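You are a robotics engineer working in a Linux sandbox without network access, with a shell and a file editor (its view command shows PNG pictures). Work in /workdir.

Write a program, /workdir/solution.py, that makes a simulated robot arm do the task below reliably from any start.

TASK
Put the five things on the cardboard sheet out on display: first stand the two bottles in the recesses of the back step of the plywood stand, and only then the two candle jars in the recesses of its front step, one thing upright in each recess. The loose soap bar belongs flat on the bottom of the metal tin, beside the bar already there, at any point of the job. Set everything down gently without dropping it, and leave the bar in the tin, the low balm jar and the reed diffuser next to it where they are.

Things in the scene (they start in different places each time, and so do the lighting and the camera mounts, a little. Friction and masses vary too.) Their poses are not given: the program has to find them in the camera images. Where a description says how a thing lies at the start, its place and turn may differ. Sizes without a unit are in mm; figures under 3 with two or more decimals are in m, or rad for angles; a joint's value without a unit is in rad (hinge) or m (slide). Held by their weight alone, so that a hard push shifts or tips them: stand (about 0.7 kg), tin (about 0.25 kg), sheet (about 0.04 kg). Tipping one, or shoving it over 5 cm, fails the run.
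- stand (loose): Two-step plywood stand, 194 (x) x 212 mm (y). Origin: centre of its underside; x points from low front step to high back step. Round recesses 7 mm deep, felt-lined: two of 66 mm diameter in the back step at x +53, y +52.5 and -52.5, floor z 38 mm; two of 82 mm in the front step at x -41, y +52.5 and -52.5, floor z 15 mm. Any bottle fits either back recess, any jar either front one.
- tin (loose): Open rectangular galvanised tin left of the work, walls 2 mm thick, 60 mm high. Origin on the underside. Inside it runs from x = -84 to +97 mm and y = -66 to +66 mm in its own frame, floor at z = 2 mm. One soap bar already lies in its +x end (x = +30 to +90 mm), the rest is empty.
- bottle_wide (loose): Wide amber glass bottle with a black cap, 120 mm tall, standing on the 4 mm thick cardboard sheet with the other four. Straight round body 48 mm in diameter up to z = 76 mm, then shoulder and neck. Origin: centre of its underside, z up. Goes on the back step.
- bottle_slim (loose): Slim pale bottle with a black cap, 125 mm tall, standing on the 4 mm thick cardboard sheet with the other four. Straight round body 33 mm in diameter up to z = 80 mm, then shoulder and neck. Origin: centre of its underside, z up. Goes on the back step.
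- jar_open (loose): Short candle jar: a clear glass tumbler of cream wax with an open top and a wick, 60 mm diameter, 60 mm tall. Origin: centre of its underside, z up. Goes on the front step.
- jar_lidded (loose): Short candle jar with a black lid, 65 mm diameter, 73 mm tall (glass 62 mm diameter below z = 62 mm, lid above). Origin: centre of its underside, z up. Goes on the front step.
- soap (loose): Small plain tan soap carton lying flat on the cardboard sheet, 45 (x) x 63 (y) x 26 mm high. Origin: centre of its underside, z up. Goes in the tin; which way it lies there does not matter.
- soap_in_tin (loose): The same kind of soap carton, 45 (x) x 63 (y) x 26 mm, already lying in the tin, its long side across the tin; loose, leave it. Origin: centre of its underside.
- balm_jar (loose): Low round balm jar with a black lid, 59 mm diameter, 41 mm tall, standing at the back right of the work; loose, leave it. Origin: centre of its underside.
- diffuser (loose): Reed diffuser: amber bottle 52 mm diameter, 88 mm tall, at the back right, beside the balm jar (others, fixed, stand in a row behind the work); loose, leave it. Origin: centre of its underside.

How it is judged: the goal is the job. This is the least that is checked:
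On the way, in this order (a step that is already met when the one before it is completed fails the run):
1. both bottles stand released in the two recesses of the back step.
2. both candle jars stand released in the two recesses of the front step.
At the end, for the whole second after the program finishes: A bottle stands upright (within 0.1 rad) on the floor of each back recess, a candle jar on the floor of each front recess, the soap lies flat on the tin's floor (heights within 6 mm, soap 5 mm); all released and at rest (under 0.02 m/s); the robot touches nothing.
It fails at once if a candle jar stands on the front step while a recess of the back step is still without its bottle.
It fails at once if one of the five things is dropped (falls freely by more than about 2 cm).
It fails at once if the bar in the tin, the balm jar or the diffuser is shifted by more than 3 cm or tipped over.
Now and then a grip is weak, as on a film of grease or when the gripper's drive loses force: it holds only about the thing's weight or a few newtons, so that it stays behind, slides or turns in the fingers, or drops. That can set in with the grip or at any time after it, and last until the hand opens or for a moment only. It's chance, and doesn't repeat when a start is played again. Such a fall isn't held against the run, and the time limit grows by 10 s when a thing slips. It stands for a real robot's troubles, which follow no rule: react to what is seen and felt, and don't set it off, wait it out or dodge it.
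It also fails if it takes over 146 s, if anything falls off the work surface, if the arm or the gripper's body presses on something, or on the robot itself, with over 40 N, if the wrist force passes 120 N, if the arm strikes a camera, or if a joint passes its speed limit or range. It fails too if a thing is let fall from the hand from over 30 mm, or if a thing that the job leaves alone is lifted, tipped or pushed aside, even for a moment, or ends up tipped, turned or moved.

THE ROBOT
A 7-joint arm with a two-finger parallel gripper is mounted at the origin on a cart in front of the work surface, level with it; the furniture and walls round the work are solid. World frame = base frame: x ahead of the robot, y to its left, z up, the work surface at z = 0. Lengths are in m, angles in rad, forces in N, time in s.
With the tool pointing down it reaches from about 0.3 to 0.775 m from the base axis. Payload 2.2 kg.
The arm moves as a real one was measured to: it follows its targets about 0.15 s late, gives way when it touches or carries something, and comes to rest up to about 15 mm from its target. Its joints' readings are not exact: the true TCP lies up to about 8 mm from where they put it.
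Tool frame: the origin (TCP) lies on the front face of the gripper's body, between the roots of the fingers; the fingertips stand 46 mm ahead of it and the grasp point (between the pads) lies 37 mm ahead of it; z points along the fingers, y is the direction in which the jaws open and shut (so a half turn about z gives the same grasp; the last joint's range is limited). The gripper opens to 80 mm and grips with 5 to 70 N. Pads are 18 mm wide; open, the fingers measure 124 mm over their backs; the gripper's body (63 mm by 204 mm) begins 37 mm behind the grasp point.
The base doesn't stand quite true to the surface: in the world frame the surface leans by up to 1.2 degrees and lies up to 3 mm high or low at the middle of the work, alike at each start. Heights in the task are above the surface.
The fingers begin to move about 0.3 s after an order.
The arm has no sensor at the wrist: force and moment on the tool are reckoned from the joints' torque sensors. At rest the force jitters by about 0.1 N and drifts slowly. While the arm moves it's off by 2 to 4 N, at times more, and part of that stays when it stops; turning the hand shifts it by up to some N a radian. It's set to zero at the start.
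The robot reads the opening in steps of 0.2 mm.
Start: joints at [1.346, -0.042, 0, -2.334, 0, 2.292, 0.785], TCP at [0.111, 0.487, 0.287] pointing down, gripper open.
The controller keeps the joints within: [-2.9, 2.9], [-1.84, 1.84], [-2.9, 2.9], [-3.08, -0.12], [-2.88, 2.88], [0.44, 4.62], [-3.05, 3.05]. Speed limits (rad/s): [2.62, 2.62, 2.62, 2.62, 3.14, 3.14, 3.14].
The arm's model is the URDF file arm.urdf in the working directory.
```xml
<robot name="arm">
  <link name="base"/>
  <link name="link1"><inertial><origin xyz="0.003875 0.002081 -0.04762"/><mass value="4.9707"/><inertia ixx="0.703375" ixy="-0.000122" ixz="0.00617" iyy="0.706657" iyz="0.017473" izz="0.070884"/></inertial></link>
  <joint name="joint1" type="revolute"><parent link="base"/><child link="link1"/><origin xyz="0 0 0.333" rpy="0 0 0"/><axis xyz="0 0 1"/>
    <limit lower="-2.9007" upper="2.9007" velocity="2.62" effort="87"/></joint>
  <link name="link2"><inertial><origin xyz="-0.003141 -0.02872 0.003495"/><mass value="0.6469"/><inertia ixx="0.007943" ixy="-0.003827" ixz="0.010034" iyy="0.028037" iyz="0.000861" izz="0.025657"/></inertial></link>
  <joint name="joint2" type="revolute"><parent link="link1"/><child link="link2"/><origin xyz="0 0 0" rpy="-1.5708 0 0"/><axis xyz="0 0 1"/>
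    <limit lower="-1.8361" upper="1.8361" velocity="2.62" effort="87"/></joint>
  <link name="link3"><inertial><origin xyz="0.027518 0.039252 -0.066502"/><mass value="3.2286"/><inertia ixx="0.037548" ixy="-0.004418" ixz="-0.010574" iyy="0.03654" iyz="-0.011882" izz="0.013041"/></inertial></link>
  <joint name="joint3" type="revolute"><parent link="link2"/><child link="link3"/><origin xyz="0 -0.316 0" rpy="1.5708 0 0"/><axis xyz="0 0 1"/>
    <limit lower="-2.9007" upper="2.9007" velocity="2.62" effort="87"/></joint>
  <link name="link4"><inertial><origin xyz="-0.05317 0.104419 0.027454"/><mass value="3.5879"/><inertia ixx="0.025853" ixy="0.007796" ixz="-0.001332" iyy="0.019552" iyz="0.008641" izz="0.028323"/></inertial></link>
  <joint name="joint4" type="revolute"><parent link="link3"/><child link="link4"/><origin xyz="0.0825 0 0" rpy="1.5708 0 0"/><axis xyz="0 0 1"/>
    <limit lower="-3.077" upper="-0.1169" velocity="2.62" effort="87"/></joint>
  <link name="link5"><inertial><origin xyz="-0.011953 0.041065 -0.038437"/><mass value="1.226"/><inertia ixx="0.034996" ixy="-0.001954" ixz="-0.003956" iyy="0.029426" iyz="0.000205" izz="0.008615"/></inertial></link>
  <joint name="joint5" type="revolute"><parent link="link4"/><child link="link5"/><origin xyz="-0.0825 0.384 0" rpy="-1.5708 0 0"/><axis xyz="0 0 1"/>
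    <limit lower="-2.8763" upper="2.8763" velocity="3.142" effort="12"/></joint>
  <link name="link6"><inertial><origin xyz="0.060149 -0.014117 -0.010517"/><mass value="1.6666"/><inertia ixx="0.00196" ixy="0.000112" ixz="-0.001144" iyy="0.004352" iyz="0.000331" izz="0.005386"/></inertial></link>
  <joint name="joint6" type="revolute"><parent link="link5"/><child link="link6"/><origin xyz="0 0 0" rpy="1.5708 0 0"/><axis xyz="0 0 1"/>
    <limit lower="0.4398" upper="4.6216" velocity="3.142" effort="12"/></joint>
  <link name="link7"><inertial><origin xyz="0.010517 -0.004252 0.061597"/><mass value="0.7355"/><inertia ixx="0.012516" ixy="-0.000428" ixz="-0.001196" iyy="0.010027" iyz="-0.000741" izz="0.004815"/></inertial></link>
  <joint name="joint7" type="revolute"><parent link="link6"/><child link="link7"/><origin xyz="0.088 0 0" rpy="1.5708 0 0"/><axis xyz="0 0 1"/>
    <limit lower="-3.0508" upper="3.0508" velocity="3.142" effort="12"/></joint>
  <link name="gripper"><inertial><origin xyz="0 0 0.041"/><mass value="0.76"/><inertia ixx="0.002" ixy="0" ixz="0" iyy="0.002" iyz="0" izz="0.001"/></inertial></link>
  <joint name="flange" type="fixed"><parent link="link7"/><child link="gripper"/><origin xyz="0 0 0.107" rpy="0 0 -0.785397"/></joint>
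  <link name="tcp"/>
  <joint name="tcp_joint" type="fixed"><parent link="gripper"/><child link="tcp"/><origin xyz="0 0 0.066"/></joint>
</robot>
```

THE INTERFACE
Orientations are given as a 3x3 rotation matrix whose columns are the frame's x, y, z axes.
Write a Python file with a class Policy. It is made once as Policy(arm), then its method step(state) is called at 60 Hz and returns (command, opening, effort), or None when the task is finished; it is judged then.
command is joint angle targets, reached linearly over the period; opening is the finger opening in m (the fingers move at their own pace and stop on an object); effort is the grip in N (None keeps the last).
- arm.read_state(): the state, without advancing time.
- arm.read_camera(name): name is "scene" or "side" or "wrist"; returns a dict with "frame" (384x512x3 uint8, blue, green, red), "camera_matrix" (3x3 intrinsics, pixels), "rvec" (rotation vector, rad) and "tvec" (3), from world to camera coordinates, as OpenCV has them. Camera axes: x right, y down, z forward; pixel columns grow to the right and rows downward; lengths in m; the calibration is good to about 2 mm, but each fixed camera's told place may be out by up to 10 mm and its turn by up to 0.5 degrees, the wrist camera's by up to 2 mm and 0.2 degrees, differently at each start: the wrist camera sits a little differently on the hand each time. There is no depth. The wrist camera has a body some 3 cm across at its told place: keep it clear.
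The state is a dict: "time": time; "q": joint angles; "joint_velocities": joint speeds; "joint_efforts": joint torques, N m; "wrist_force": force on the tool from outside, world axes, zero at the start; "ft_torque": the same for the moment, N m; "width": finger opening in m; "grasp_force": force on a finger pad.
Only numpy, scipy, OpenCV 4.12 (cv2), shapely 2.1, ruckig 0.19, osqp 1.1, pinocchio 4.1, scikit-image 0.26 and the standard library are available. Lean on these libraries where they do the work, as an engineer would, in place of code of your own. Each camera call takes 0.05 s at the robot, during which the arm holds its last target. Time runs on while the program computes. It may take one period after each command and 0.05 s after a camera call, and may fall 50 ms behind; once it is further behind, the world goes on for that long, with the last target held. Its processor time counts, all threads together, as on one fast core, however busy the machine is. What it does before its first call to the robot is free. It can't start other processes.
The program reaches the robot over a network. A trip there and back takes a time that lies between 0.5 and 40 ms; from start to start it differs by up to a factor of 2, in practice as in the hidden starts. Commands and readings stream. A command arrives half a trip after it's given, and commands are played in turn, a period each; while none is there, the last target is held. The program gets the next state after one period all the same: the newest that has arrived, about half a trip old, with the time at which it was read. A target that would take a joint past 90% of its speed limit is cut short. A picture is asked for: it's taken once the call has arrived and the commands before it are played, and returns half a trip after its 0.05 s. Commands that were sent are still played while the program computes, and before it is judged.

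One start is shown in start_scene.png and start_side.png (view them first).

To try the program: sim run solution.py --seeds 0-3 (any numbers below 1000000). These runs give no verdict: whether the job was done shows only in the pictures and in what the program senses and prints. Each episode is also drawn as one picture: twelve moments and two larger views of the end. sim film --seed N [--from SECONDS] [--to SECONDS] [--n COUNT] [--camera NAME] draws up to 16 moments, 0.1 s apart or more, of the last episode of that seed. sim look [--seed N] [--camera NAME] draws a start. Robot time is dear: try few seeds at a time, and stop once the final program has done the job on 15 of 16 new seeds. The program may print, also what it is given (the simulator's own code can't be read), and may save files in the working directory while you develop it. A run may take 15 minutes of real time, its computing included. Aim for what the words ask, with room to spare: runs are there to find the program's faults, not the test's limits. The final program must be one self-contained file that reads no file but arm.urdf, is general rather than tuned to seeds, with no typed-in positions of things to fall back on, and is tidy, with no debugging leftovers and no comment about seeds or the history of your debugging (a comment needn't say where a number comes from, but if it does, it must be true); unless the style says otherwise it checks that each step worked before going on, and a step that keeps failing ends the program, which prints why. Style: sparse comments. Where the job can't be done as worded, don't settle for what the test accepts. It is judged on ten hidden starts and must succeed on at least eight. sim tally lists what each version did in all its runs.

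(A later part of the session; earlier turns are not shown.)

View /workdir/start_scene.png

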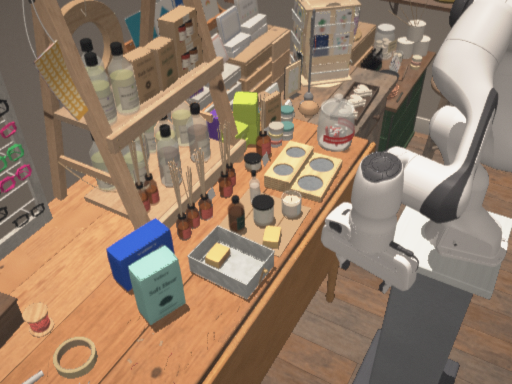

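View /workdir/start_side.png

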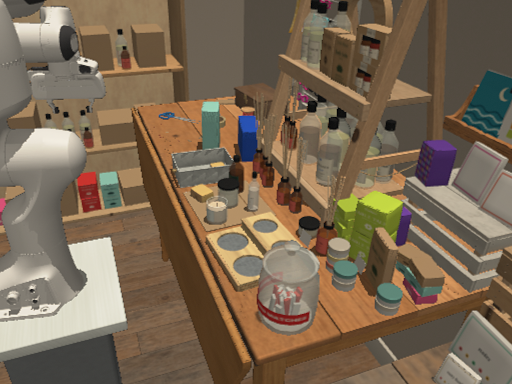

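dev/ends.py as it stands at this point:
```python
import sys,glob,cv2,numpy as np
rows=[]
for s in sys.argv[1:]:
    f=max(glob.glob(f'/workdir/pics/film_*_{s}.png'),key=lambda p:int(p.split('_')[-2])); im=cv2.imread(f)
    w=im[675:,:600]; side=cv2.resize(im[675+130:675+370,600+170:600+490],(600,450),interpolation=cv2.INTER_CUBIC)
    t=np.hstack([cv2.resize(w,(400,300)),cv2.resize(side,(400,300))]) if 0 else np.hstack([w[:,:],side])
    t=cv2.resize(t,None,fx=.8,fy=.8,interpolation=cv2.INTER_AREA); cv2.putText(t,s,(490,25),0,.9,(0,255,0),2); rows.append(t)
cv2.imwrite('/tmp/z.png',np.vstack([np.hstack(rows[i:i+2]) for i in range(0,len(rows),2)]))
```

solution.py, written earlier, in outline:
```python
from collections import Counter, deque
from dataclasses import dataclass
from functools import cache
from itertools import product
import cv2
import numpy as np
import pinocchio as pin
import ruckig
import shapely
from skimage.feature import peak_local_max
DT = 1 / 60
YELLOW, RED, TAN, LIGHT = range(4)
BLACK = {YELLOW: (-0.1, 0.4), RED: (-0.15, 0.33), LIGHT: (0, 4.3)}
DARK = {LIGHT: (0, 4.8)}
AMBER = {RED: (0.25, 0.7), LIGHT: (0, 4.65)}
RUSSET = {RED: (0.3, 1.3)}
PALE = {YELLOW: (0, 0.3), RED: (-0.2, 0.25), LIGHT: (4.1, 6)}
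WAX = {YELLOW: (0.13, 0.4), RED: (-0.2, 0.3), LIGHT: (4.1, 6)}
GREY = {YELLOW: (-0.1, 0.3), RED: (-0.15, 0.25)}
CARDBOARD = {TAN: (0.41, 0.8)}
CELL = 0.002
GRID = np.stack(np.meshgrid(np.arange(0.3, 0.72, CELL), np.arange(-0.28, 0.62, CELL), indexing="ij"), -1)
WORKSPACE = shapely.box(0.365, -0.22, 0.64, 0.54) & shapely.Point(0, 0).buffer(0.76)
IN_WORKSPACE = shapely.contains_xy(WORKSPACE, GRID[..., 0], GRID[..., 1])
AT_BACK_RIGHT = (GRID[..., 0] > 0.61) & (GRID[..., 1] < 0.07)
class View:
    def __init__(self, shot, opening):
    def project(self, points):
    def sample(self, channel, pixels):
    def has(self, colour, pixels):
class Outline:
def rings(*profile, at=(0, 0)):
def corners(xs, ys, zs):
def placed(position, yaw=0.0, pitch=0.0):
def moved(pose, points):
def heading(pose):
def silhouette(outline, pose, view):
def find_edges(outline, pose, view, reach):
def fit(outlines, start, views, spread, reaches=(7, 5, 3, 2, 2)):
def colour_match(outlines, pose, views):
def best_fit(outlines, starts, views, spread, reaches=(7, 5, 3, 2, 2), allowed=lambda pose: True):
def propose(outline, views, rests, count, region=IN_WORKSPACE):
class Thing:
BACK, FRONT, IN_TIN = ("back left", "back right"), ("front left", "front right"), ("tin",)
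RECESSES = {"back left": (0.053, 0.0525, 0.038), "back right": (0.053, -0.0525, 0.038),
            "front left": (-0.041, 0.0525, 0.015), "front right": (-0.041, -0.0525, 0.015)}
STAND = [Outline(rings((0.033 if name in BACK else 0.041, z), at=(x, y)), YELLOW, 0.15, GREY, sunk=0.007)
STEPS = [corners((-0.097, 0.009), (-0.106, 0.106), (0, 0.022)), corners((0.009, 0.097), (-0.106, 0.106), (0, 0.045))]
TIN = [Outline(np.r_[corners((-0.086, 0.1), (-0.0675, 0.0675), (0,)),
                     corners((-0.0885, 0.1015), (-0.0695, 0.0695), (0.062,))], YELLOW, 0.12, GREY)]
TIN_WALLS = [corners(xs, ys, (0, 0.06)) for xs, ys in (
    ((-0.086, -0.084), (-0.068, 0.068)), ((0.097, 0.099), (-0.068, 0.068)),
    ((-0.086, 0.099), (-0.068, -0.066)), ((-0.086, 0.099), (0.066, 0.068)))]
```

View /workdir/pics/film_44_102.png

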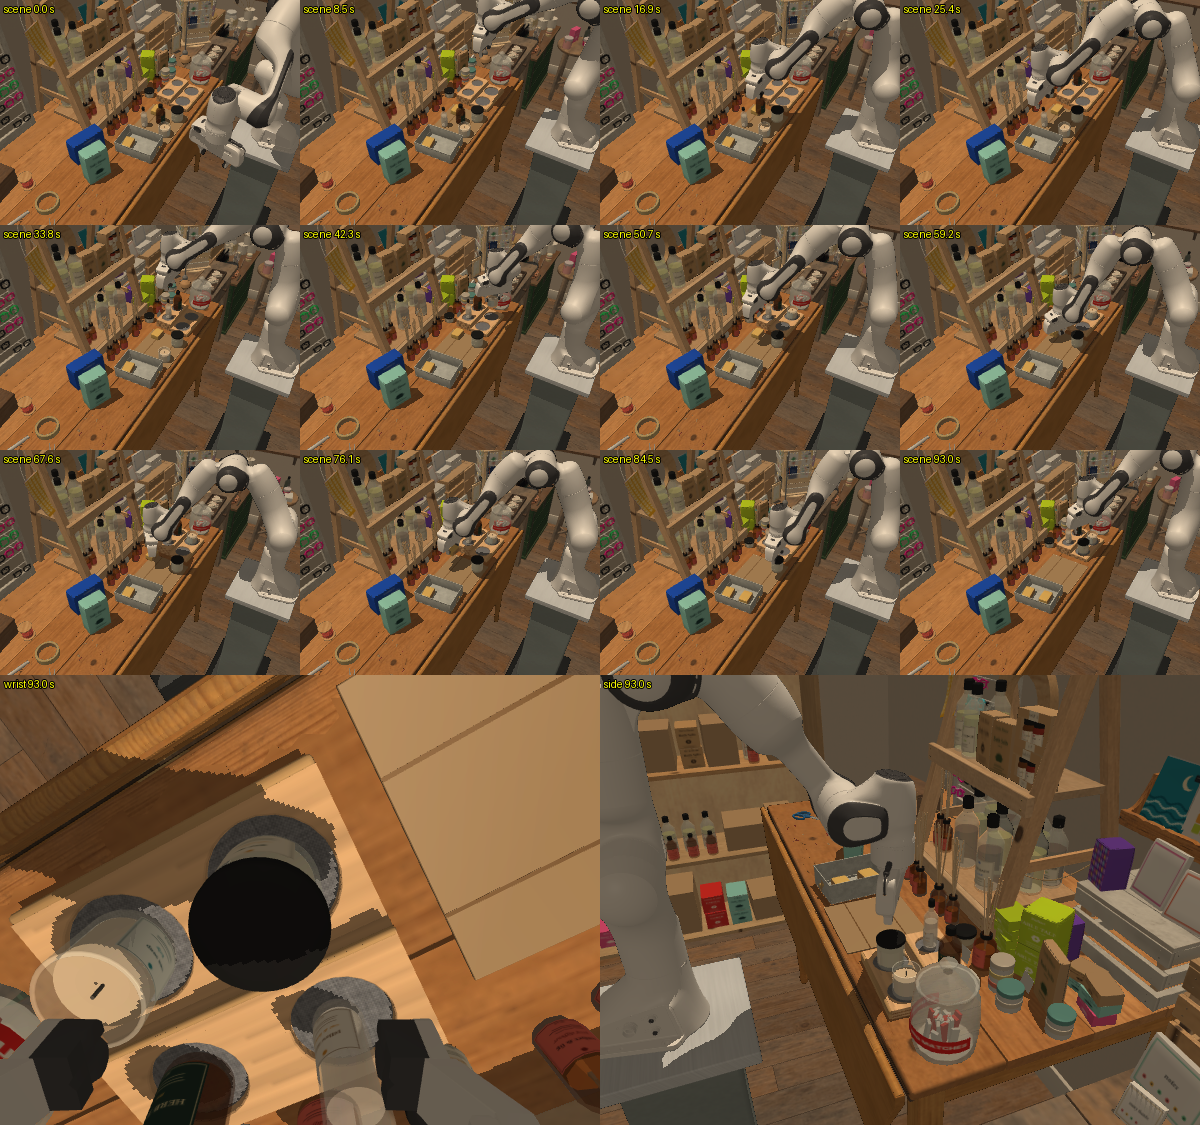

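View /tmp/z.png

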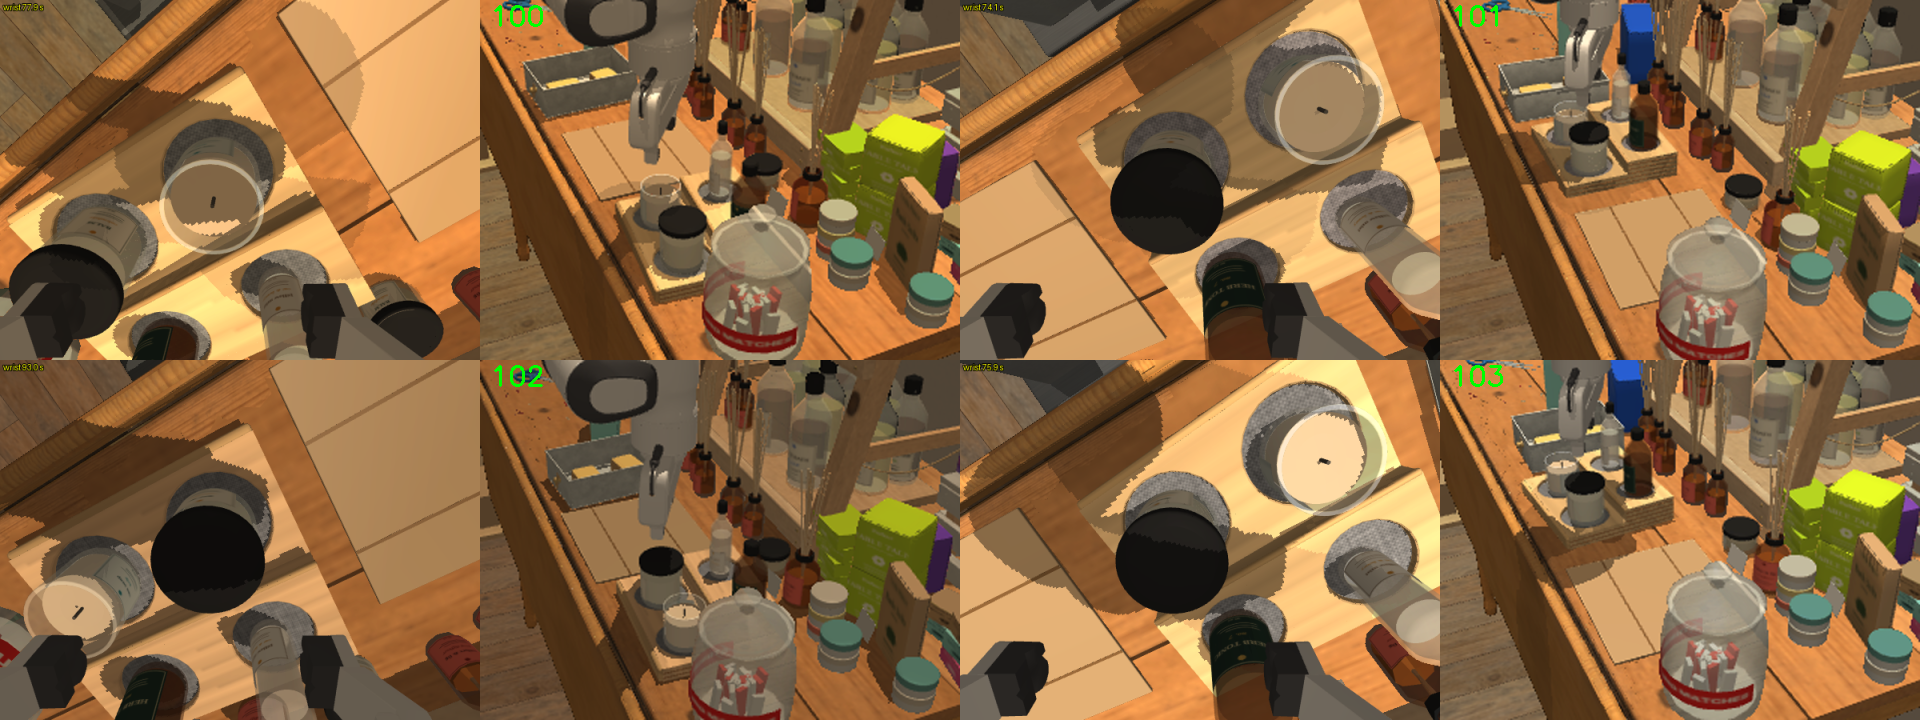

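```bash
cd /workdir && sim film --seed 102 --from 48 --to 76 --n 16 --camera wrist | tail -2; sim run solution.py --seeds 104-109 2>&1 | tail -90
```

```text
picture: /workdir/pics/part_4_102.png
seed 104: ran (82.45 s, 5.26 s of it while the program computed)
  peaks (forces smoothed over 0.04 s; joint_speed as a share of its limit): {'wrist_N': 9.92, 'joint_speed': 0.6}
  printed:
      17.4 s  the grip on the wide bottle gave way
      24.3 s  the grip on the wide bottle gave way
      35.3 s  wide bottle: back right
      45.8 s  slim bottle: back left
      58.1 s  soap: tin
      69.7 s  lidded jar: front right
      81.1 s  open jar: front left
      81.1 s  everything is in its place
seed 105: ran (71.74 s, 4.42 s of it while the program computed)
  peaks (forces smoothed over 0.04 s; joint_speed as a share of its limit): {'wrist_N': 4.89, 'joint_speed': 0.66}
  printed:
      22.2 s  wide bottle: back right
      33.4 s  slim bottle: back left
      46.3 s  lidded jar: front right
      59.2 s  soap: tin
      70.3 s  open jar: front left
      70.3 s  everything is in its place
seed 106: ran (80.34 s, 3.98 s of it while the program computed)
  peaks (forces smoothed over 0.04 s; joint_speed as a share of its limit): {'wrist_N': 5.19, 'joint_speed': 0.6}
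  printed:
      22.4 s  the slim bottle is not in its place
      41.2 s  wide bottle: back right
      55.1 s  soap: tin
      66.0 s  open jar: front left
      79.0 s  lidded jar: front right
      79.0 s  everything is in its place
seed 107: ran (88.7 s, 8.74 s of it while the program computed)
  peaks (forces smoothed over 0.04 s; joint_speed as a share of its limit): {'wrist_N': 6.78, 'joint_speed': 0.6}
  printed:
      19.5 s  the grip on the wide bottle gave way
      26.7 s  the grip on the wide bottle gave way
      38.0 s  wide bottle: back right
      50.0 s  slim bottle: back left
      62.9 s  open jar: front right
      73.3 s  lidded jar: front left
      87.3 s  soap: tin
      87.3 s  everything is in its place
seed 108: ran (82.33 s, 4.78 s of it while the program computed)
  peaks (forces smoothed over 0.04 s; joint_speed as a share of its limit): {'wrist_N': 6.08, 'joint_speed': 0.6}
  printed:
      21.4 s  slim bottle: back right
      28.4 s  the grip on the wide bottle gave way
      34.6 s  the grip on the wide bottle gave way
      45.0 s  wide bottle: back left
      57.6 s  lidded jar: front right
      70.5 s  soap: tin
      80.9 s  open jar: front left
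      80.9 s  everything is in its place
seed 109: ran (68.99 s, 3.66 s of it while the program computed)
  peaks (forces smoothed over 0.04 s; joint_speed as a share of its limit): {'wrist_N': 5.95, 'joint_speed': 0.6}
  printed:
      21.5 s  wide bottle: back right
      33.8 s  soap: tin
      45.5 s  slim bottle: back left
      57.6 s  open jar: front right
      67.6 s  lidded jar: front left
      67.6 s  everything is in its place
seed 104 drawn, picture: /workdir/pics/film_50_104.png
seed 105 drawn, picture: /workdir/pics/film_50_105.png
seed 106 drawn, picture: /workdir/pics/film_50_106.png
seed 107 drawn, picture: /workdir/pics/film_50_107.png
seed 108 drawn, picture: /workdir/pics/film_50_108.png
seed 109 drawn, picture: /workdir/pics/film_50_109.png
6 run
```

```bash
cd /workdir && cat dev/lg.py; python3 - <<'E'
import pickle,numpy as np,glob
np.set_printoptions(linewidth=200,suppress=True,precision=1)
sh,log=pickle.load(open('data/r_19635_3305.pkl','rb'))
for a,b in ((15.6,16.7),(55.7,56.7)):
    for st,p,o,t in log:
        if a<st['time']<b: print(f"{st['time']:.2f} F {st['grasp_force']:.1f} w {st['width']*1000:.1f} z {t[2]*1000:.1f} {p[2]*1000:.1f}",np.array(st['wrist_force']))
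    print()
E
```

View /workdir/pics/part_4_102.png

```text
import sys,pickle,numpy as np
np.set_printoptions(linewidth=200,suppress=True,precision=1)
sh,log=pickle.load(open(sys.argv[1],'rb')); a,b,k=float(sys.argv[2]),float(sys.argv[3]),int(sys.argv[4])
for st,p,op,t in [l for l in log if a<=l[0]['time']<=b][::k]: print(f"{st['time']:.2f}",p[:3]*1000,f'{p[3]:.2f} {p[4]:.2f}',(t-p[:3])*1000,st['wrist_force'],f"{op*1000:.0f} w {st['width']*1000:.1f} F {st['grasp_force']:.1f}")
15.61 F 0.0 w 27.1 z 160.4 161.2 [ 1.3 -2.5  1.7]
15.62 F 0.0 w 25.3 z 160.4 161.2 [ 1.2 -2.5  1.8]
15.64 F 0.0 w 23.6 z 160.4 161.2 [ 1.2 -2.5  1.8]
15.66 F 0.0 w 22.0 z 160.4 161.2 [ 1.3 -2.5  1.7]
15.68 F 13.9 w 20.4 z 160.4 161.2 [ 1.5 -2.6  1.1]
15.69 F 40.0 w 19.7 z 160.4 161.2 [ 1.2 -2.4  1.8]
15.71 F 39.9 w 19.7 z 160.4 161.2 [ 1.1 -2.2  1.3]
15.72 F 39.9 w 19.7 z 160.4 161.2 [ 1.1 -2.2  1.2]
15.74 F 39.9 w 19.7 z 160.4 161.2 [ 1.  -2.3  1.2]
15.76 F 39.9 w 19.7 z 160.4 161.2 [ 1.1 -2.3  1.4]
15.78 F 39.9 w 19.7 z 160.4 161.2 [ 1.1 -2.4  1.3]
15.79 F 39.9 w 19.7 z 160.4 161.2 [ 1.1 -2.3  1.5]
15.81 F 39.9 w 19.7 z 160.4 161.2 [ 1.1 -2.2  1.3]
15.82 F 39.9 w 19.7 z 160.4 161.2 [ 1.1 -2.3  1.4]
15.84 F 39.9 w 19.7 z 160.4 161.2 [ 1.2 -2.2  1.3]
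15.97 F 22.9 w 20.0 z 160.4 161.2 [ 1.2 -2.7  2.4]
15.98 F 20.9 w 20.0 z 160.4 161.3 [ 1.1 -2.7  2.3]
16.00 F 20.0 w 20.0 z 160.4 161.4 [ 1.2 -2.6  2.3]
16.02 F 19.6 w 20.0 z 160.4 161.5 [ 1.1 -2.7  2.3]
16.03 F 19.4 w 20.0 z 160.4 161.5 [ 1.2 -2.6  2.3]
16.05 F 19.3 w 20.0 z 160.4 161.5 [ 1.1 -2.6  2.3]
16.07 F 19.2 w 20.0 z 160.4 161.6 [ 1.1 -2.6  2.3]
16.08 F 19.2 w 20.0 z 160.4 161.6 [ 1.1 -2.6  2.3]
16.10 F 19.2 w 20.0 z 160.4 161.6 [ 1.1 -2.6  2.3]
16.12 F 19.2 w 20.0 z 160.4 161.6 [ 1.1 -2.7  2.4]
16.13 F 19.2 w 20.0 z 160.4 161.7 [ 1.1 -2.6  2.4]
16.15 F 19.2 w 20.0 z 160.5 161.8 [ 1.1 -2.5  2.4]
16.17 F 19.2 w 20.0 z 160.4 162.0 [ 1.1 -2.5  2.4]
16.18 F 19.2 w 20.0 z 160.4 162.4 [ 1.1 -2.5  2.4]
16.20 F 19.2 w 20.0 z 160.4 162.9 [ 1.1 -2.5  2.5]
16.22 F 19.2 w 20.0 z 160.4 163.5 [ 1.1 -2.5  2.4]
16.23 F 19.2 w 20.0 z 160.4 164.1 [ 1.1 -2.5  2.6]
16.25 F 19.2 w 20.0 z 160.4 164.9 [ 1.1 -2.4  2.5]
16.27 F 19.2 w 20.0 z 160.5 165.7 [ 1.2 -2.4  1.9]
16.28 F 19.2 w 20.0 z 160.5 166.5 [ 1.3 -2.5  1.2]
16.30 F 19.2 w 20.0 z 160.6 167.3 [ 1.2 -2.4  0.6]
16.32 F 19.2 w 20.0 z 160.8 168.1 [ 1.2 -2.8  0.1]
16.33 F 19.2 w 20.0 z 161.2 168.8 [ 0.9 -2.8 -0.2]
16.35 F 19.2 w 20.0 z 161.7 169.5 [ 0.9 -2.7 -0.6]
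16.37 F 19.2 w 20.0 z 162.2 170.0 [ 0.7 -2.1 -0.1]
16.38 F 19.2 w 19.9 z 163.0 170.5 [ 0.2 -1.9 -0.6]
16.40 F 19.2 w 19.9 z 163.8 170.8 [ 0.7 -1.9 -1.1]
16.42 F 70.0 w 18.9 z 164.6 171.0 [ 0.5 -1.6 -1.9]
16.43 F 70.0 w 18.7 z 165.4 171.1 [ 0.4 -1.9 -1.7]
16.45 F 70.0 w 18.7 z 166.2 171.2 [ 1.  -2.3 -1.3]
16.47 F 70.0 w 18.7 z 166.9 171.2 [ 0.8 -2.6 -1.5]
16.48 F 70.0 w 18.7 z 167.5 171.2 [ 1.1 -2.6 -2. ]
16.50 F 70.0 w 18.7 z 168.1 171.2 [ 0.8 -2.6 -1.6]
16.52 F 70.0 w 18.7 z 168.5 171.2 [ 0.6 -2.6 -1.8]
16.53 F 70.0 w 18.7 z 168.9 171.2 [-0.  -2.4 -1.9]
16.55 F 70.0 w 18.7 z 169.1 171.2 [-0.  -2.3 -2.2]
16.57 F 70.0 w 18.7 z 169.3 171.2 [-0.  -2.4 -2. ]
16.58 F 70.0 w 18.7 z 169.4 171.2 [-0.1 -2.5 -2.2]
16.60 F 70.0 w 18.7 z 169.5 171.2 [-0.  -2.3 -2.1]
16.62 F 70.0 w 18.7 z 169.5 171.2 [-0.1 -2.3 -2.3]
16.63 F 70.0 w 18.7 z 169.5 171.2 [-0.  -2.5 -2.2]
16.65 F 70.0 w 18.7 z 169.5 171.2 [-0.1 -2.4 -2.2]
16.67 F 70.0 w 18.7 z 169.6 171.2 [-0.2 -2.5 -2.2]
16.68 F 70.0 w 18.7 z 169.6 171.2 [-0.3 -2.3 -2.3]

55.71 F 40.0 w 60.1 z 85.1 85.5 [ 0.9 -1.6  0.8]
55.73 F 40.0 w 60.0 z 85.1 85.5 [ 0.3 -1.7 -0.1]
55.74 F 40.0 w 60.0 z 85.1 85.5 [ 0.3 -2.   0.3]
55.76 F 40.0 w 60.0 z 85.1 85.5 [ 0.4 -2.   0.1]
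55.77 F 40.0 w 60.0 z 85.1 85.5 [ 0.5 -2.   0.2]
55.79 F 40.0 w 60.0 z 85.1 85.5 [ 0.5 -2.   0. ]
55.81 F 40.0 w 60.0 z 85.1 85.5 [ 0.5 -1.9  0.1]
55.83 F 40.0 w 60.0 z 85.1 85.5 [ 0.5 -2.   0.1]
55.84 F 40.0 w 60.0 z 85.1 85.5 [ 0.4 -1.9  0.2]
55.86 F 40.0 w 60.0 z 85.1 85.5 [ 0.4 -2.   0.2]
56.00 F 24.6 w 60.1 z 85.1 85.5 [ 0.8 -2.4 -0.4]
56.02 F 19.4 w 60.3 z 85.0 85.6 [ 0.5 -2.1 -0.1]
56.03 F 17.3 w 60.3 z 85.1 85.8 [ 0.4 -2.2 -0.1]
56.05 F 16.3 w 60.3 z 85.1 85.9 [ 0.8 -2.2 -0.1]
56.07 F 15.9 w 60.3 z 85.1 86.1 [ 0.6 -2.3 -0.3]
56.08 F 15.7 w 60.3 z 85.1 86.3 [ 0.7 -2.1 -0.2]
56.10 F 15.5 w 60.3 z 85.1 86.5 [ 0.7 -2.2 -0.2]
56.12 F 15.5 w 60.3 z 85.1 86.7 [ 0.7 -2.1 -0.2]
56.13 F 15.5 w 60.3 z 85.1 86.7 [ 0.6 -2.2 -0.3]
56.15 F 15.5 w 60.3 z 85.1 86.8 [ 0.5 -2.2 -0.4]
56.17 F 15.5 w 60.3 z 85.1 86.8 [ 0.6 -2.4 -0.7]
56.18 F 15.5 w 60.3 z 85.1 86.8 [ 0.7 -2.2 -0.7]
56.20 F 15.4 w 60.3 z 85.2 86.8 [ 0.7 -2.1 -0.5]
56.22 F 15.4 w 60.3 z 85.2 86.9 [ 0.8 -2.1 -0.6]
56.23 F 15.4 w 60.3 z 85.2 87.0 [ 1.  -2.  -0.7]
56.25 F 15.4 w 60.3 z 85.2 87.2 [ 1.  -2.1 -0.7]
56.27 F 15.4 w 60.3 z 85.2 87.6 [ 0.9 -2.2 -0.6]
56.28 F 15.4 w 60.3 z 85.2 88.1 [ 0.9 -2.2 -0.6]
56.30 F 15.4 w 60.3 z 85.2 88.6 [ 0.7 -2.2 -0.7]
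56.32 F 15.4 w 60.3 z 85.2 89.3 [ 0.7 -2.1 -0.9]
56.33 F 15.4 w 60.3 z 85.3 90.0 [ 0.6 -2.1 -1.2]
56.35 F 15.4 w 60.3 z 85.4 90.8 [ 0.7 -2.2 -1.8]
56.37 F 15.4 w 60.3 z 85.6 91.5 [ 0.9 -2.3 -2.2]
56.38 F 15.4 w 60.3 z 85.8 92.3 [ 0.7 -2.2 -2.5]
56.40 F 15.4 w 60.3 z 86.2 93.0 [ 0.9 -2.4 -2.8]
56.42 F 15.4 w 60.3 z 86.7 93.7 [-0.1 -2.8 -2.6]
56.43 F 15.4 w 60.3 z 87.3 94.2 [-0.  -2.7 -2.6]
56.45 F 15.4 w 60.3 z 88.0 94.7 [ 0.3 -3.1 -2.5]
56.47 F 70.0 w 59.8 z 88.7 95.0 [ 1.  -2.8 -2.5]
56.48 F 70.0 w 59.8 z 89.4 95.3 [ 1.4 -3.  -2.2]
56.50 F 70.0 w 59.8 z 90.2 95.4 [ 1.2 -2.4 -3.1]
56.52 F 70.0 w 59.8 z 90.9 95.5 [ 1.3 -2.9 -2.6]
56.53 F 70.0 w 59.8 z 91.7 95.5 [ 1.  -3.  -3.1]
56.55 F 70.0 w 59.8 z 92.4 95.5 [ 1.  -2.4 -3.4]
56.57 F 70.0 w 59.8 z 92.9 95.5 [ 1.5 -2.9 -3.3]
56.58 F 70.0 w 59.8 z 93.4 95.5 [ 1.5 -2.9 -3. ]
56.60 F 70.0 w 59.8 z 93.8 95.5 [ 1.2 -2.8 -3. ]
56.62 F 70.0 w 59.8 z 94.1 95.5 [ 1.7 -2.8 -3.1]
56.63 F 70.0 w 59.8 z 94.3 95.5 [ 1.3 -3.  -3.1]
56.65 F 70.0 w 59.8 z 94.4 95.5 [ 1.6 -3.1 -3.2]
56.67 F 70.0 w 59.8 z 94.4 95.5 [ 1.4 -3.2 -3.1]
56.68 F 70.0 w 59.8 z 94.4 95.5 [ 1.4 -3.3 -3. ]
```

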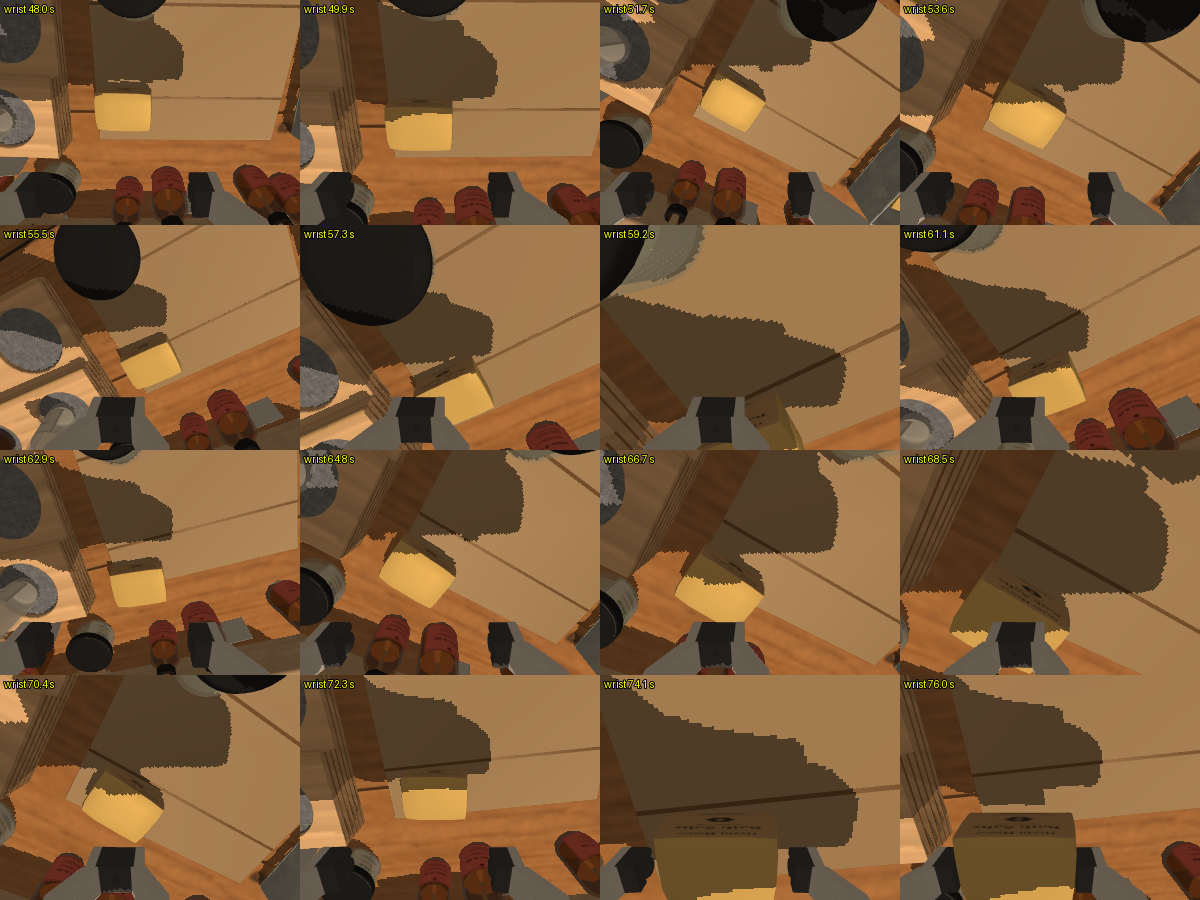

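```bash
cd /workdir && python3 - <<'E'
import pickle,numpy as np,glob
for f in sorted(glob.glob('data/r_*')):
    sh,log=pickle.load(open(f,'rb'))
    if len(log)<100: continue
    T=np.array([l[0]['time'] for l in log]);F=np.array([l[0]['grasp_force'] for l in log]);W=np.array([l[0]['width'] for l in log]);O=np.array([l[2] for l in log])
    i=0;out=[]
    while i<len(T):
        if O[i]==0 and F[i]>30 and W[i]>.005:
            j=i
            while j<len(T) and O[j]==0: j+=1
            g=i+np.argmax(np.diff(T[i:min(i+40,j)])); gap=T[g+1]-T[g]
            lo=[k for k in range(i,j) if F[k]<33]
            s=f'w{W[i]*1000:.0f} gap {T[g]-T[i]:.2f}+{gap:.2f}'
            if lo:
                e=lo[0]
                while e<j and F[e]<33: e+=1
                s+=f' DIP at {T[lo[0]]-T[i]:.2f} for {T[min(e,len(T)-1)]-T[lo[0]]:.2f} to {np.median(F[lo[0]:e]):.1f} then {F[min(e+2,len(T)-1)]:.0f}'
            out.append(s); i=j
        else: i+=1
    print(f[7:],' | '.join(out))
E
```

```text
15003_1736.pkl w26 gap 0.40+0.09 | w17 gap 0.42+0.10 | w58 gap 0.38+0.09 DIP at 2.99 for 2.30 to 27.2 then 27 | w61 gap 0.40+0.10 | w45 gap 0.38+0.20
15004_1737.pkl w25 gap 0.40+0.08 | w16 gap 0.40+0.08 DIP at 0.18 for 0.03 to 24.9 then 39 | w59 gap 0.40+0.08 | w60 gap 0.38+0.08
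15299_1915.pkl w16 gap 0.42+0.10 DIP at 0.00 for 0.02 to 30.1 then 38 | w23 gap 0.40+0.10 | w58 gap 0.40+0.11 | w60 gap 0.40+0.10 | w45 gap 0.40+0.10
15299_1916.pkl w23 gap 0.40+0.09 | w15 gap 0.40+0.09
15338_1951.pkl w20 gap 0.38+0.09 | w14 gap 0.40+0.10 | w59 gap 0.38+0.09 | w60 gap 0.40+0.10 | w45 gap 0.38+0.17
15388_1966.pkl w22 gap 0.40+0.08 | w15 gap 0.40+0.08 | w58 gap 0.40+0.09 | w60 gap 0.40+0.08 | w45 gap 0.40+0.13
15610_2076.pkl w19 gap 0.00+0.02 | w20 gap 0.00+0.02 | w20 gap 0.00+0.02 | w21 gap 0.00+0.02 | w13 gap 0.02+0.02 | w13 gap 0.00+0.02 DIP at 0.18 for 0.42 to 8.2 then 8 | w14 gap 0.02+0.02 | w14 gap 0.00+0.02
15685_2097.pkl w20 gap 0.00+0.02 | w20 gap 0.02+0.02 | w20 gap 0.02+0.02 | w23 gap 0.00+0.02 DIP at 0.00 for 0.02 to 30.8 then 36 | w14 gap 0.00+0.02 | w14 gap 0.00+0.02 | w14 gap 0.00+0.02 | w15 gap 0.00+0.02
16251_2289.pkl w14 gap 0.13+0.07 | w20 gap 0.00+0.02 | w58 gap 0.15+0.12 | w60 gap 0.15+0.07 | w45 gap 0.15+0.08
16251_2293.pkl w14 gap 0.13+0.08 | w20 gap 0.00+0.02 | w61 gap 0.13+0.09 | w63 gap 0.00+0.02 | w58 gap 0.00+0.02
16252_2287.pkl w63 gap 0.13+0.07 | w14 gap 0.15+0.07 | w20 gap 0.02+0.02 | w59 gap 0.15+0.09 | w60 gap 0.00+0.02
16252_2291.pkl w14 gap 0.00+0.02 | w20 gap 0.13+0.07 | w60 gap 0.15+0.07 | w45 gap 0.15+0.10 | w58 gap 0.02+0.02
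16372_2323.pkl w20 gap 0.00+0.02 | w14 gap 0.00+0.02 | w60 gap 0.15+0.07 DIP at 0.00 for 0.02 to 31.4 then 40 | w63 gap 0.02+0.02 | w58 gap 0.02+0.02 DIP at 0.15 for 1.92 to 0.0 then 0 | w58 gap 0.13+0.10
16924_2496.pkl w14 gap 0.00+0.02 | w20 gap 0.13+0.07 DIP at 0.20 for 0.25 to 19.7 then 70 | w58 gap 0.15+0.08 | w45 gap 0.15+0.10 | w60 gap 0.02+0.02
16924_2497.pkl w20 gap 0.15+0.08 | w13 gap 0.00+0.02 | w60 gap 0.00+0.02 | w45 gap 0.15+0.07 | w59 gap 0.15+0.13
16925_2494.pkl w20 gap 0.15+0.08 | w14 gap 0.00+0.02 | w60 gap 0.15+0.07 | w45 gap 0.13+0.11 | w58 gap 0.00+0.02
16925_2495.pkl w20 gap 0.15+0.11 | w14 gap 0.13+0.07 | w58 gap 0.15+0.07 DIP at 1.42 for 4.77 to 21.2 then 21 | w63 gap 0.00+0.02 DIP at 0.17 for 2.02 to 0.0 then 0 | w60 gap 0.00+0.02
17029_2541.pkl w20 gap 0.13+0.07 | w14 gap 0.00+0.02 | w60 gap 0.15+0.11 | w45 gap 0.15+0.09 | w58 gap 0.00+0.02
17030_2544.pkl w20 gap 0.15+0.11 | w14 gap 0.00+0.02 | w60 gap 0.02+0.02 | w58 gap 0.00+0.02
17043_2558.pkl w20 gap 0.13+0.10 | w13 gap 0.00+0.02 | w59 gap 0.15+0.12 | w63 gap 0.02+0.02 | w60 gap 0.00+0.02
17132_2568.pkl w14 gap 0.15+0.07 | w20 gap 0.00+0.02 DIP at 0.18 for 1.50 to 0.0 then 0 | w20 gap 0.00+0.02 | w45 gap 0.13+0.09 | w58 gap 0.13+0.07 | w61 gap 0.15+0.07
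17800_2758.pkl w20 gap 0.15+0.08 DIP at 0.22 for 1.18 to 0.0 then 0 | w20 gap 0.15+0.09 DIP at 0.24 for 5.45 to 26.9 then 27 | w14 gap 0.00+0.02 DIP at 0.50 for 0.08 to 10.0 then 70 | w63 gap 0.02+0.02 | w58 gap 0.00+0.02 | w60 gap 0.15+0.07
17800_2761.pkl w20 gap 0.15+0.10 | w14 gap 0.00+0.02 DIP at 0.17 for 1.32 to 0.0 then 0 | w13 gap 0.02+0.02 | w60 gap 0.15+0.10 | w58 gap 0.15+0.07 DIP at 0.23 for 2.27 to 6.4 then 6 | w58 gap 0.15+0.07 | w45 gap 0.00+0.02
18112_2876.pkl w20 gap 0.13+0.10 | w14 gap 0.02+0.02 | w45 gap 0.15+0.19 | w58 gap 0.02+0.02 DIP at 1.28 for 1.52 to 0.0 then 0 | w59 gap 0.02+0.02 DIP at 0.20 for 0.23 to 6.0 then 70 | w59 gap 0.00+0.02 | w60 gap 0.15+0.09 DIP at 2.26 for 0.32 to 0.1 then 69
18112_2877.pkl w14 gap 0.00+0.02 DIP at 1.07 for 0.75 to 0.0 then 0 | w14 gap 0.02+0.02 | w20 gap 0.15+0.07 DIP at 0.87 for 0.05 to 17.5 then 70 | w20 gap 0.02+0.02 | w63 gap 0.00+0.02 DIP at 2.27 for 0.12 to 9.5 then 70 | w59 gap 0.15+0.08 | w60 gap 0.15+0.07
18112_2882.pkl w13 gap 0.15+0.09 DIP at 2.06 for 0.63 to 0.0 then 0
18113_2881.pkl w14 gap 0.15+0.08 DIP at 1.47 for 1.17 to 0.0 then 0
19635_3304.pkl w20 gap 0.13+0.07 | w13 gap 0.13+0.10 | w58 gap 0.15+0.08 | w61 gap 0.13+0.12 | w45 gap 0.15+0.13
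19635_3305.pkl w20 gap 0.15+0.12 DIP at 0.27 for 0.45 to 19.2 then 70 | w20 gap 0.15+0.12 | w14 gap 0.00+0.02 | w60 gap 0.15+0.14 DIP at 0.29 for 0.47 to 15.4 then 70 | w60 gap 0.15+0.13 | w63 gap 0.13+0.09 | w59 gap 0.15+0.08
```

```bash
cd /workdir && python3 dev/ends.py 104 105 106 107 108 109 && cp /tmp/z.png /tmp/e2.png && sim film --seed 106 --from 17 --to 24.5 --n 16 --camera wrist | tail -1; sim film --seed 104 --from 14.5 --to 26.5 --n 16 --camera side | tail -1
```

View /tmp/e2.png

```text
picture: /workdir/pics/part_5_106.png
picture: /workdir/pics/part_6_104.png
```

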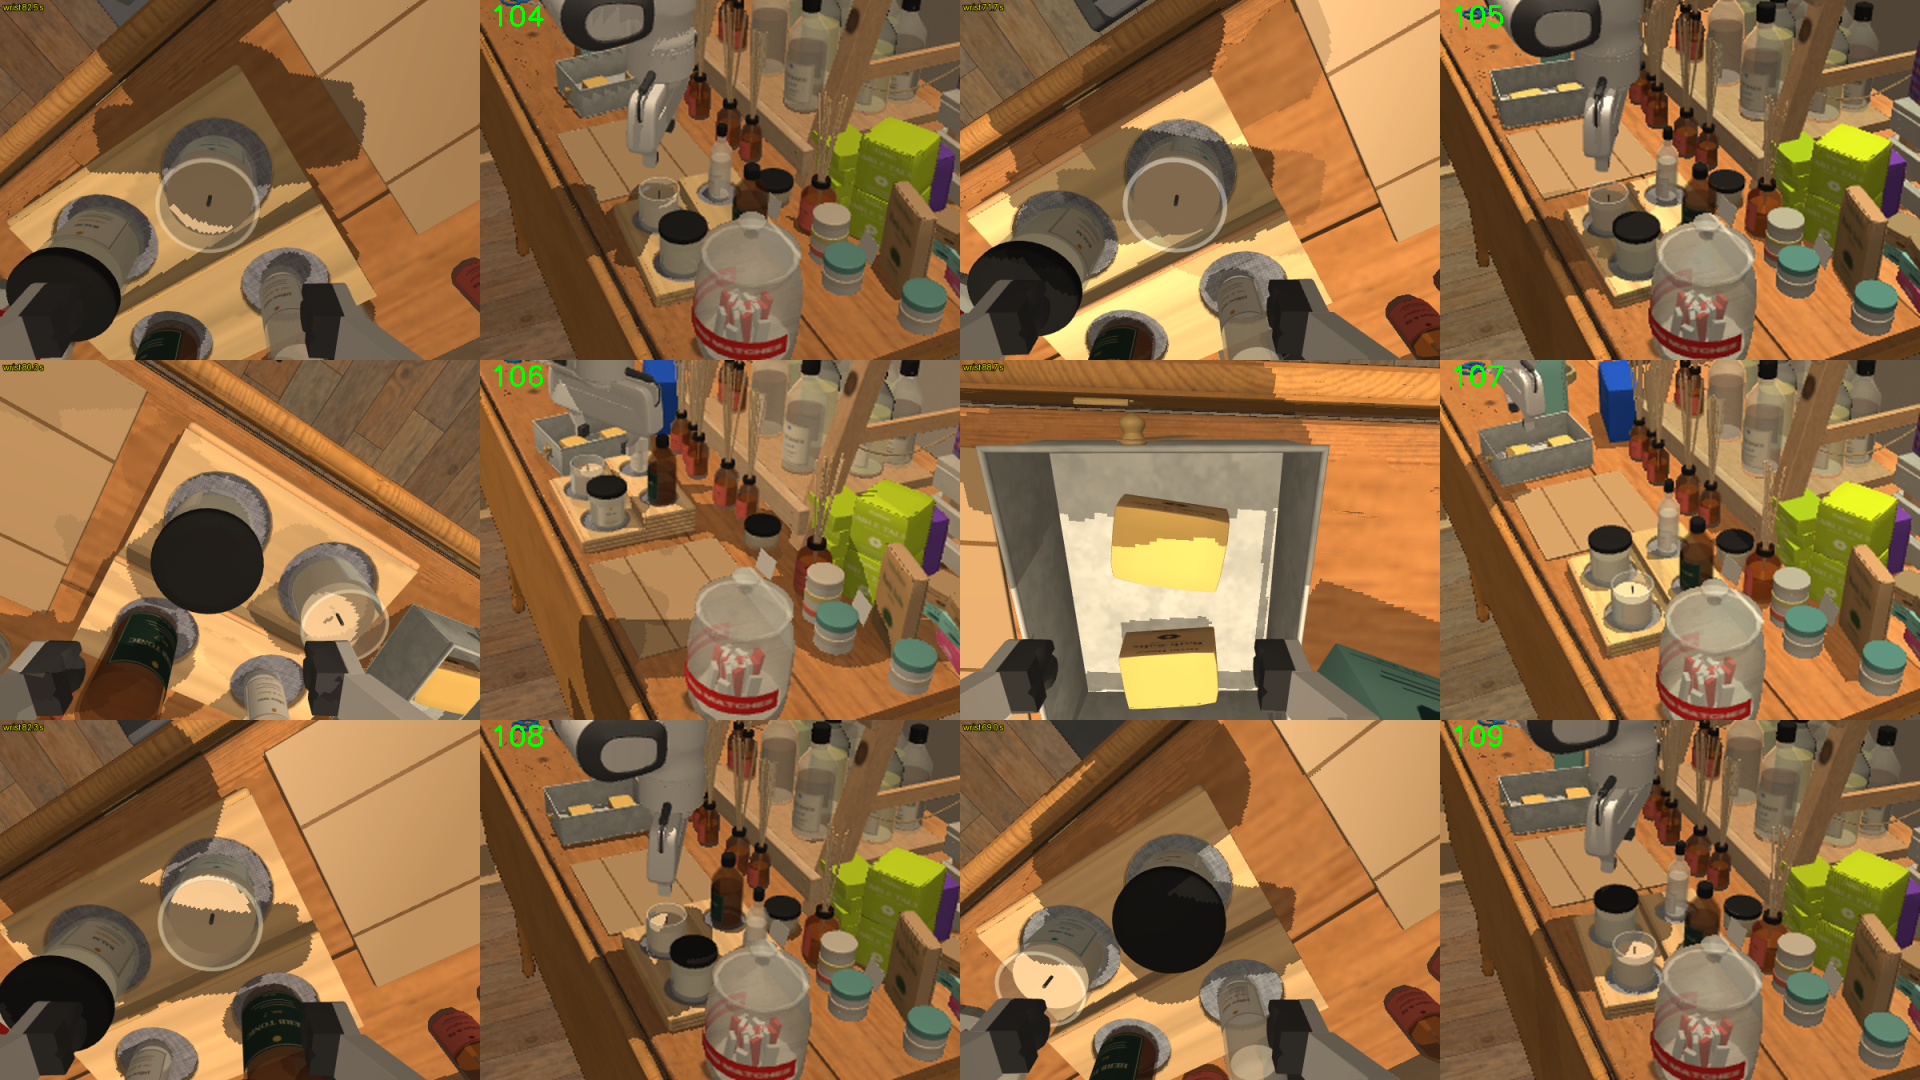

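View /workdir/pics/part_5_106.png

```bash
cd /workdir && cat > dev/short.py <<'E'
import sys; sys.path.insert(0,'/workdir'); sys.path.insert(0,'/workdir/dev')
import solution as S, logged as L
class Policy(L.Policy):
    def check(s,thing,goal):
        try: yield from super().check(thing,goal)
        except S.Setback as e: raise S.GiveUp(str(e))
        raise S.GiveUp('short run over')
E
sim run dev/short.py --seeds 104,106,107 2>&1 | tail -70
```

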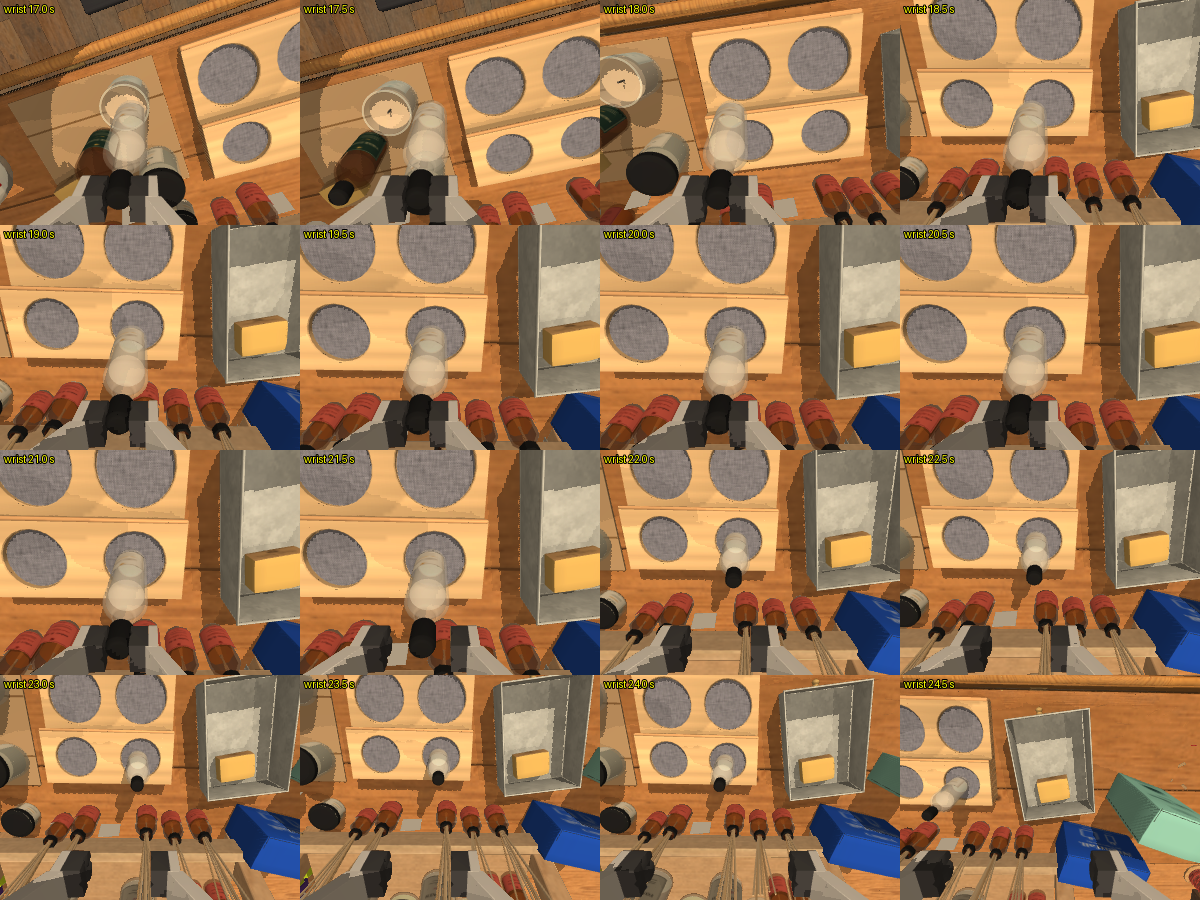

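```text
seed 104: ran (23.86 s, 2.89 s of it while the program computed)
  peaks (forces smoothed over 0.04 s; joint_speed as a share of its limit): {'wrist_N': 3.94, 'joint_speed': 0.6}
  printed:
    data/r_20783_3713.pkl
         stand [507.  -69.8   4.9] tin [549.6 423.8  -2.5] 0.07 {'lidd': [449.0, 136.0, 1.0], 'open': [456.0, 268.0, 2.0], 'wide': [513.0, 194.0, 1.0], 'slim': [571.0, 133.0, 3.0], 'soap': [572.0, 266.0, 4.0]} []
         plan wide bottle back right yaw 3.14 rooms 36 24
         fit [511.5 194.2   2.5] [-2.  -0.   1.4] 0.84 tilt 0.036
      15.3 s     closed 19.7 F 40.0 err [-0.2  0.6 -0.5] force [-1.9  1.4  1.1]
      20.8 s     touched -1.6 err [0.1 0.5 1. ] w 19.7
         fit [ 555.5 -130.1   42.9] [ 0.1 -3.8  1.5] 0.89 tilt 0.038
      22.5 s  wide bottle: back right
      22.5 s  giving up: short run over
seed 106: ran (24.64 s, 3.52 s of it while the program computed)
  peaks (forces smoothed over 0.04 s; joint_speed as a share of its limit): {'wrist_N': 5.61, 'joint_speed': 0.6}
  printed:
    data/r_20783_3716.pkl
         stand [492.4 210.5  -1.3] tin [508.8 433.9  -4.2] 0.13 {'lidd': [558.0, 24.0, 6.0], 'open': [434.0, 19.0, 5.0], 'wide': [493.0, -44.0, 6.0], 'slim': [436.0, -111.0, 6.0], 'soap': [557.0, -116.0, 8.0]} []
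         plan slim bottle back left yaw 2.62 rooms 24 24
         fit [ 437.  -110.7    7.1] [1.2 0.1 0.7] 0.9 tilt 0.046
      15.7 s     closed 13.4 F 40.0 err [-0.3 -1.3 -0.6] force [-1.9 -3.4  1. ]
      21.6 s     touched 1.2 err [0.3 1.1 1.2] w 13.4
         fit [546.  263.9  38.2] [-1.2  0.3  0.3] 0.35 tilt 0.009
      23.2 s  giving up: the slim bottle is not in its place
seed 107: ran (23.51 s, 3.6 s of it while the program computed)
  peaks (forces smoothed over 0.04 s; joint_speed as a share of its limit): {'wrist_N': 4.19, 'joint_speed': 0.6}
  printed:
    data/r_20783_3715.pkl
         stand [503.5 -32.1   3.2] tin [482.  453.2  -5.4] 0.02 {'lidd': [507.0, 228.0, 0.0], 'open': [565.0, 297.0, 3.0], 'wide': [447.0, 161.0, -1.0], 'slim': [452.0, 294.0, -1.0], 'soap': [565.0, 155.0, 1.0]} []
         plan wide bottle back right yaw 3.14 rooms 68 24
         fit [447.1 161.3   0.3] [-0.3  0.5  1. ] 0.89 tilt 0.037
      15.9 s     closed 19.9 F 39.2 err [-0.7  0.9 -0.7] force [1.4 5.7 0.5]
      20.5 s     touched -2.4 err [0.1 1.6 1. ] w 19.9
         fit [552.2 -91.5  39. ] [ 0.3 -4.   0.2] 0.9 tilt 0.035
      22.1 s  wide bottle: back right
      22.1 s  giving up: short run over
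seed 104 drawn, picture: /workdir/pics/film_53_104.png
seed 106 drawn, picture: /workdir/pics/film_53_106.png
seed 107 drawn, picture: /workdir/pics/film_53_107.png
3 run
```

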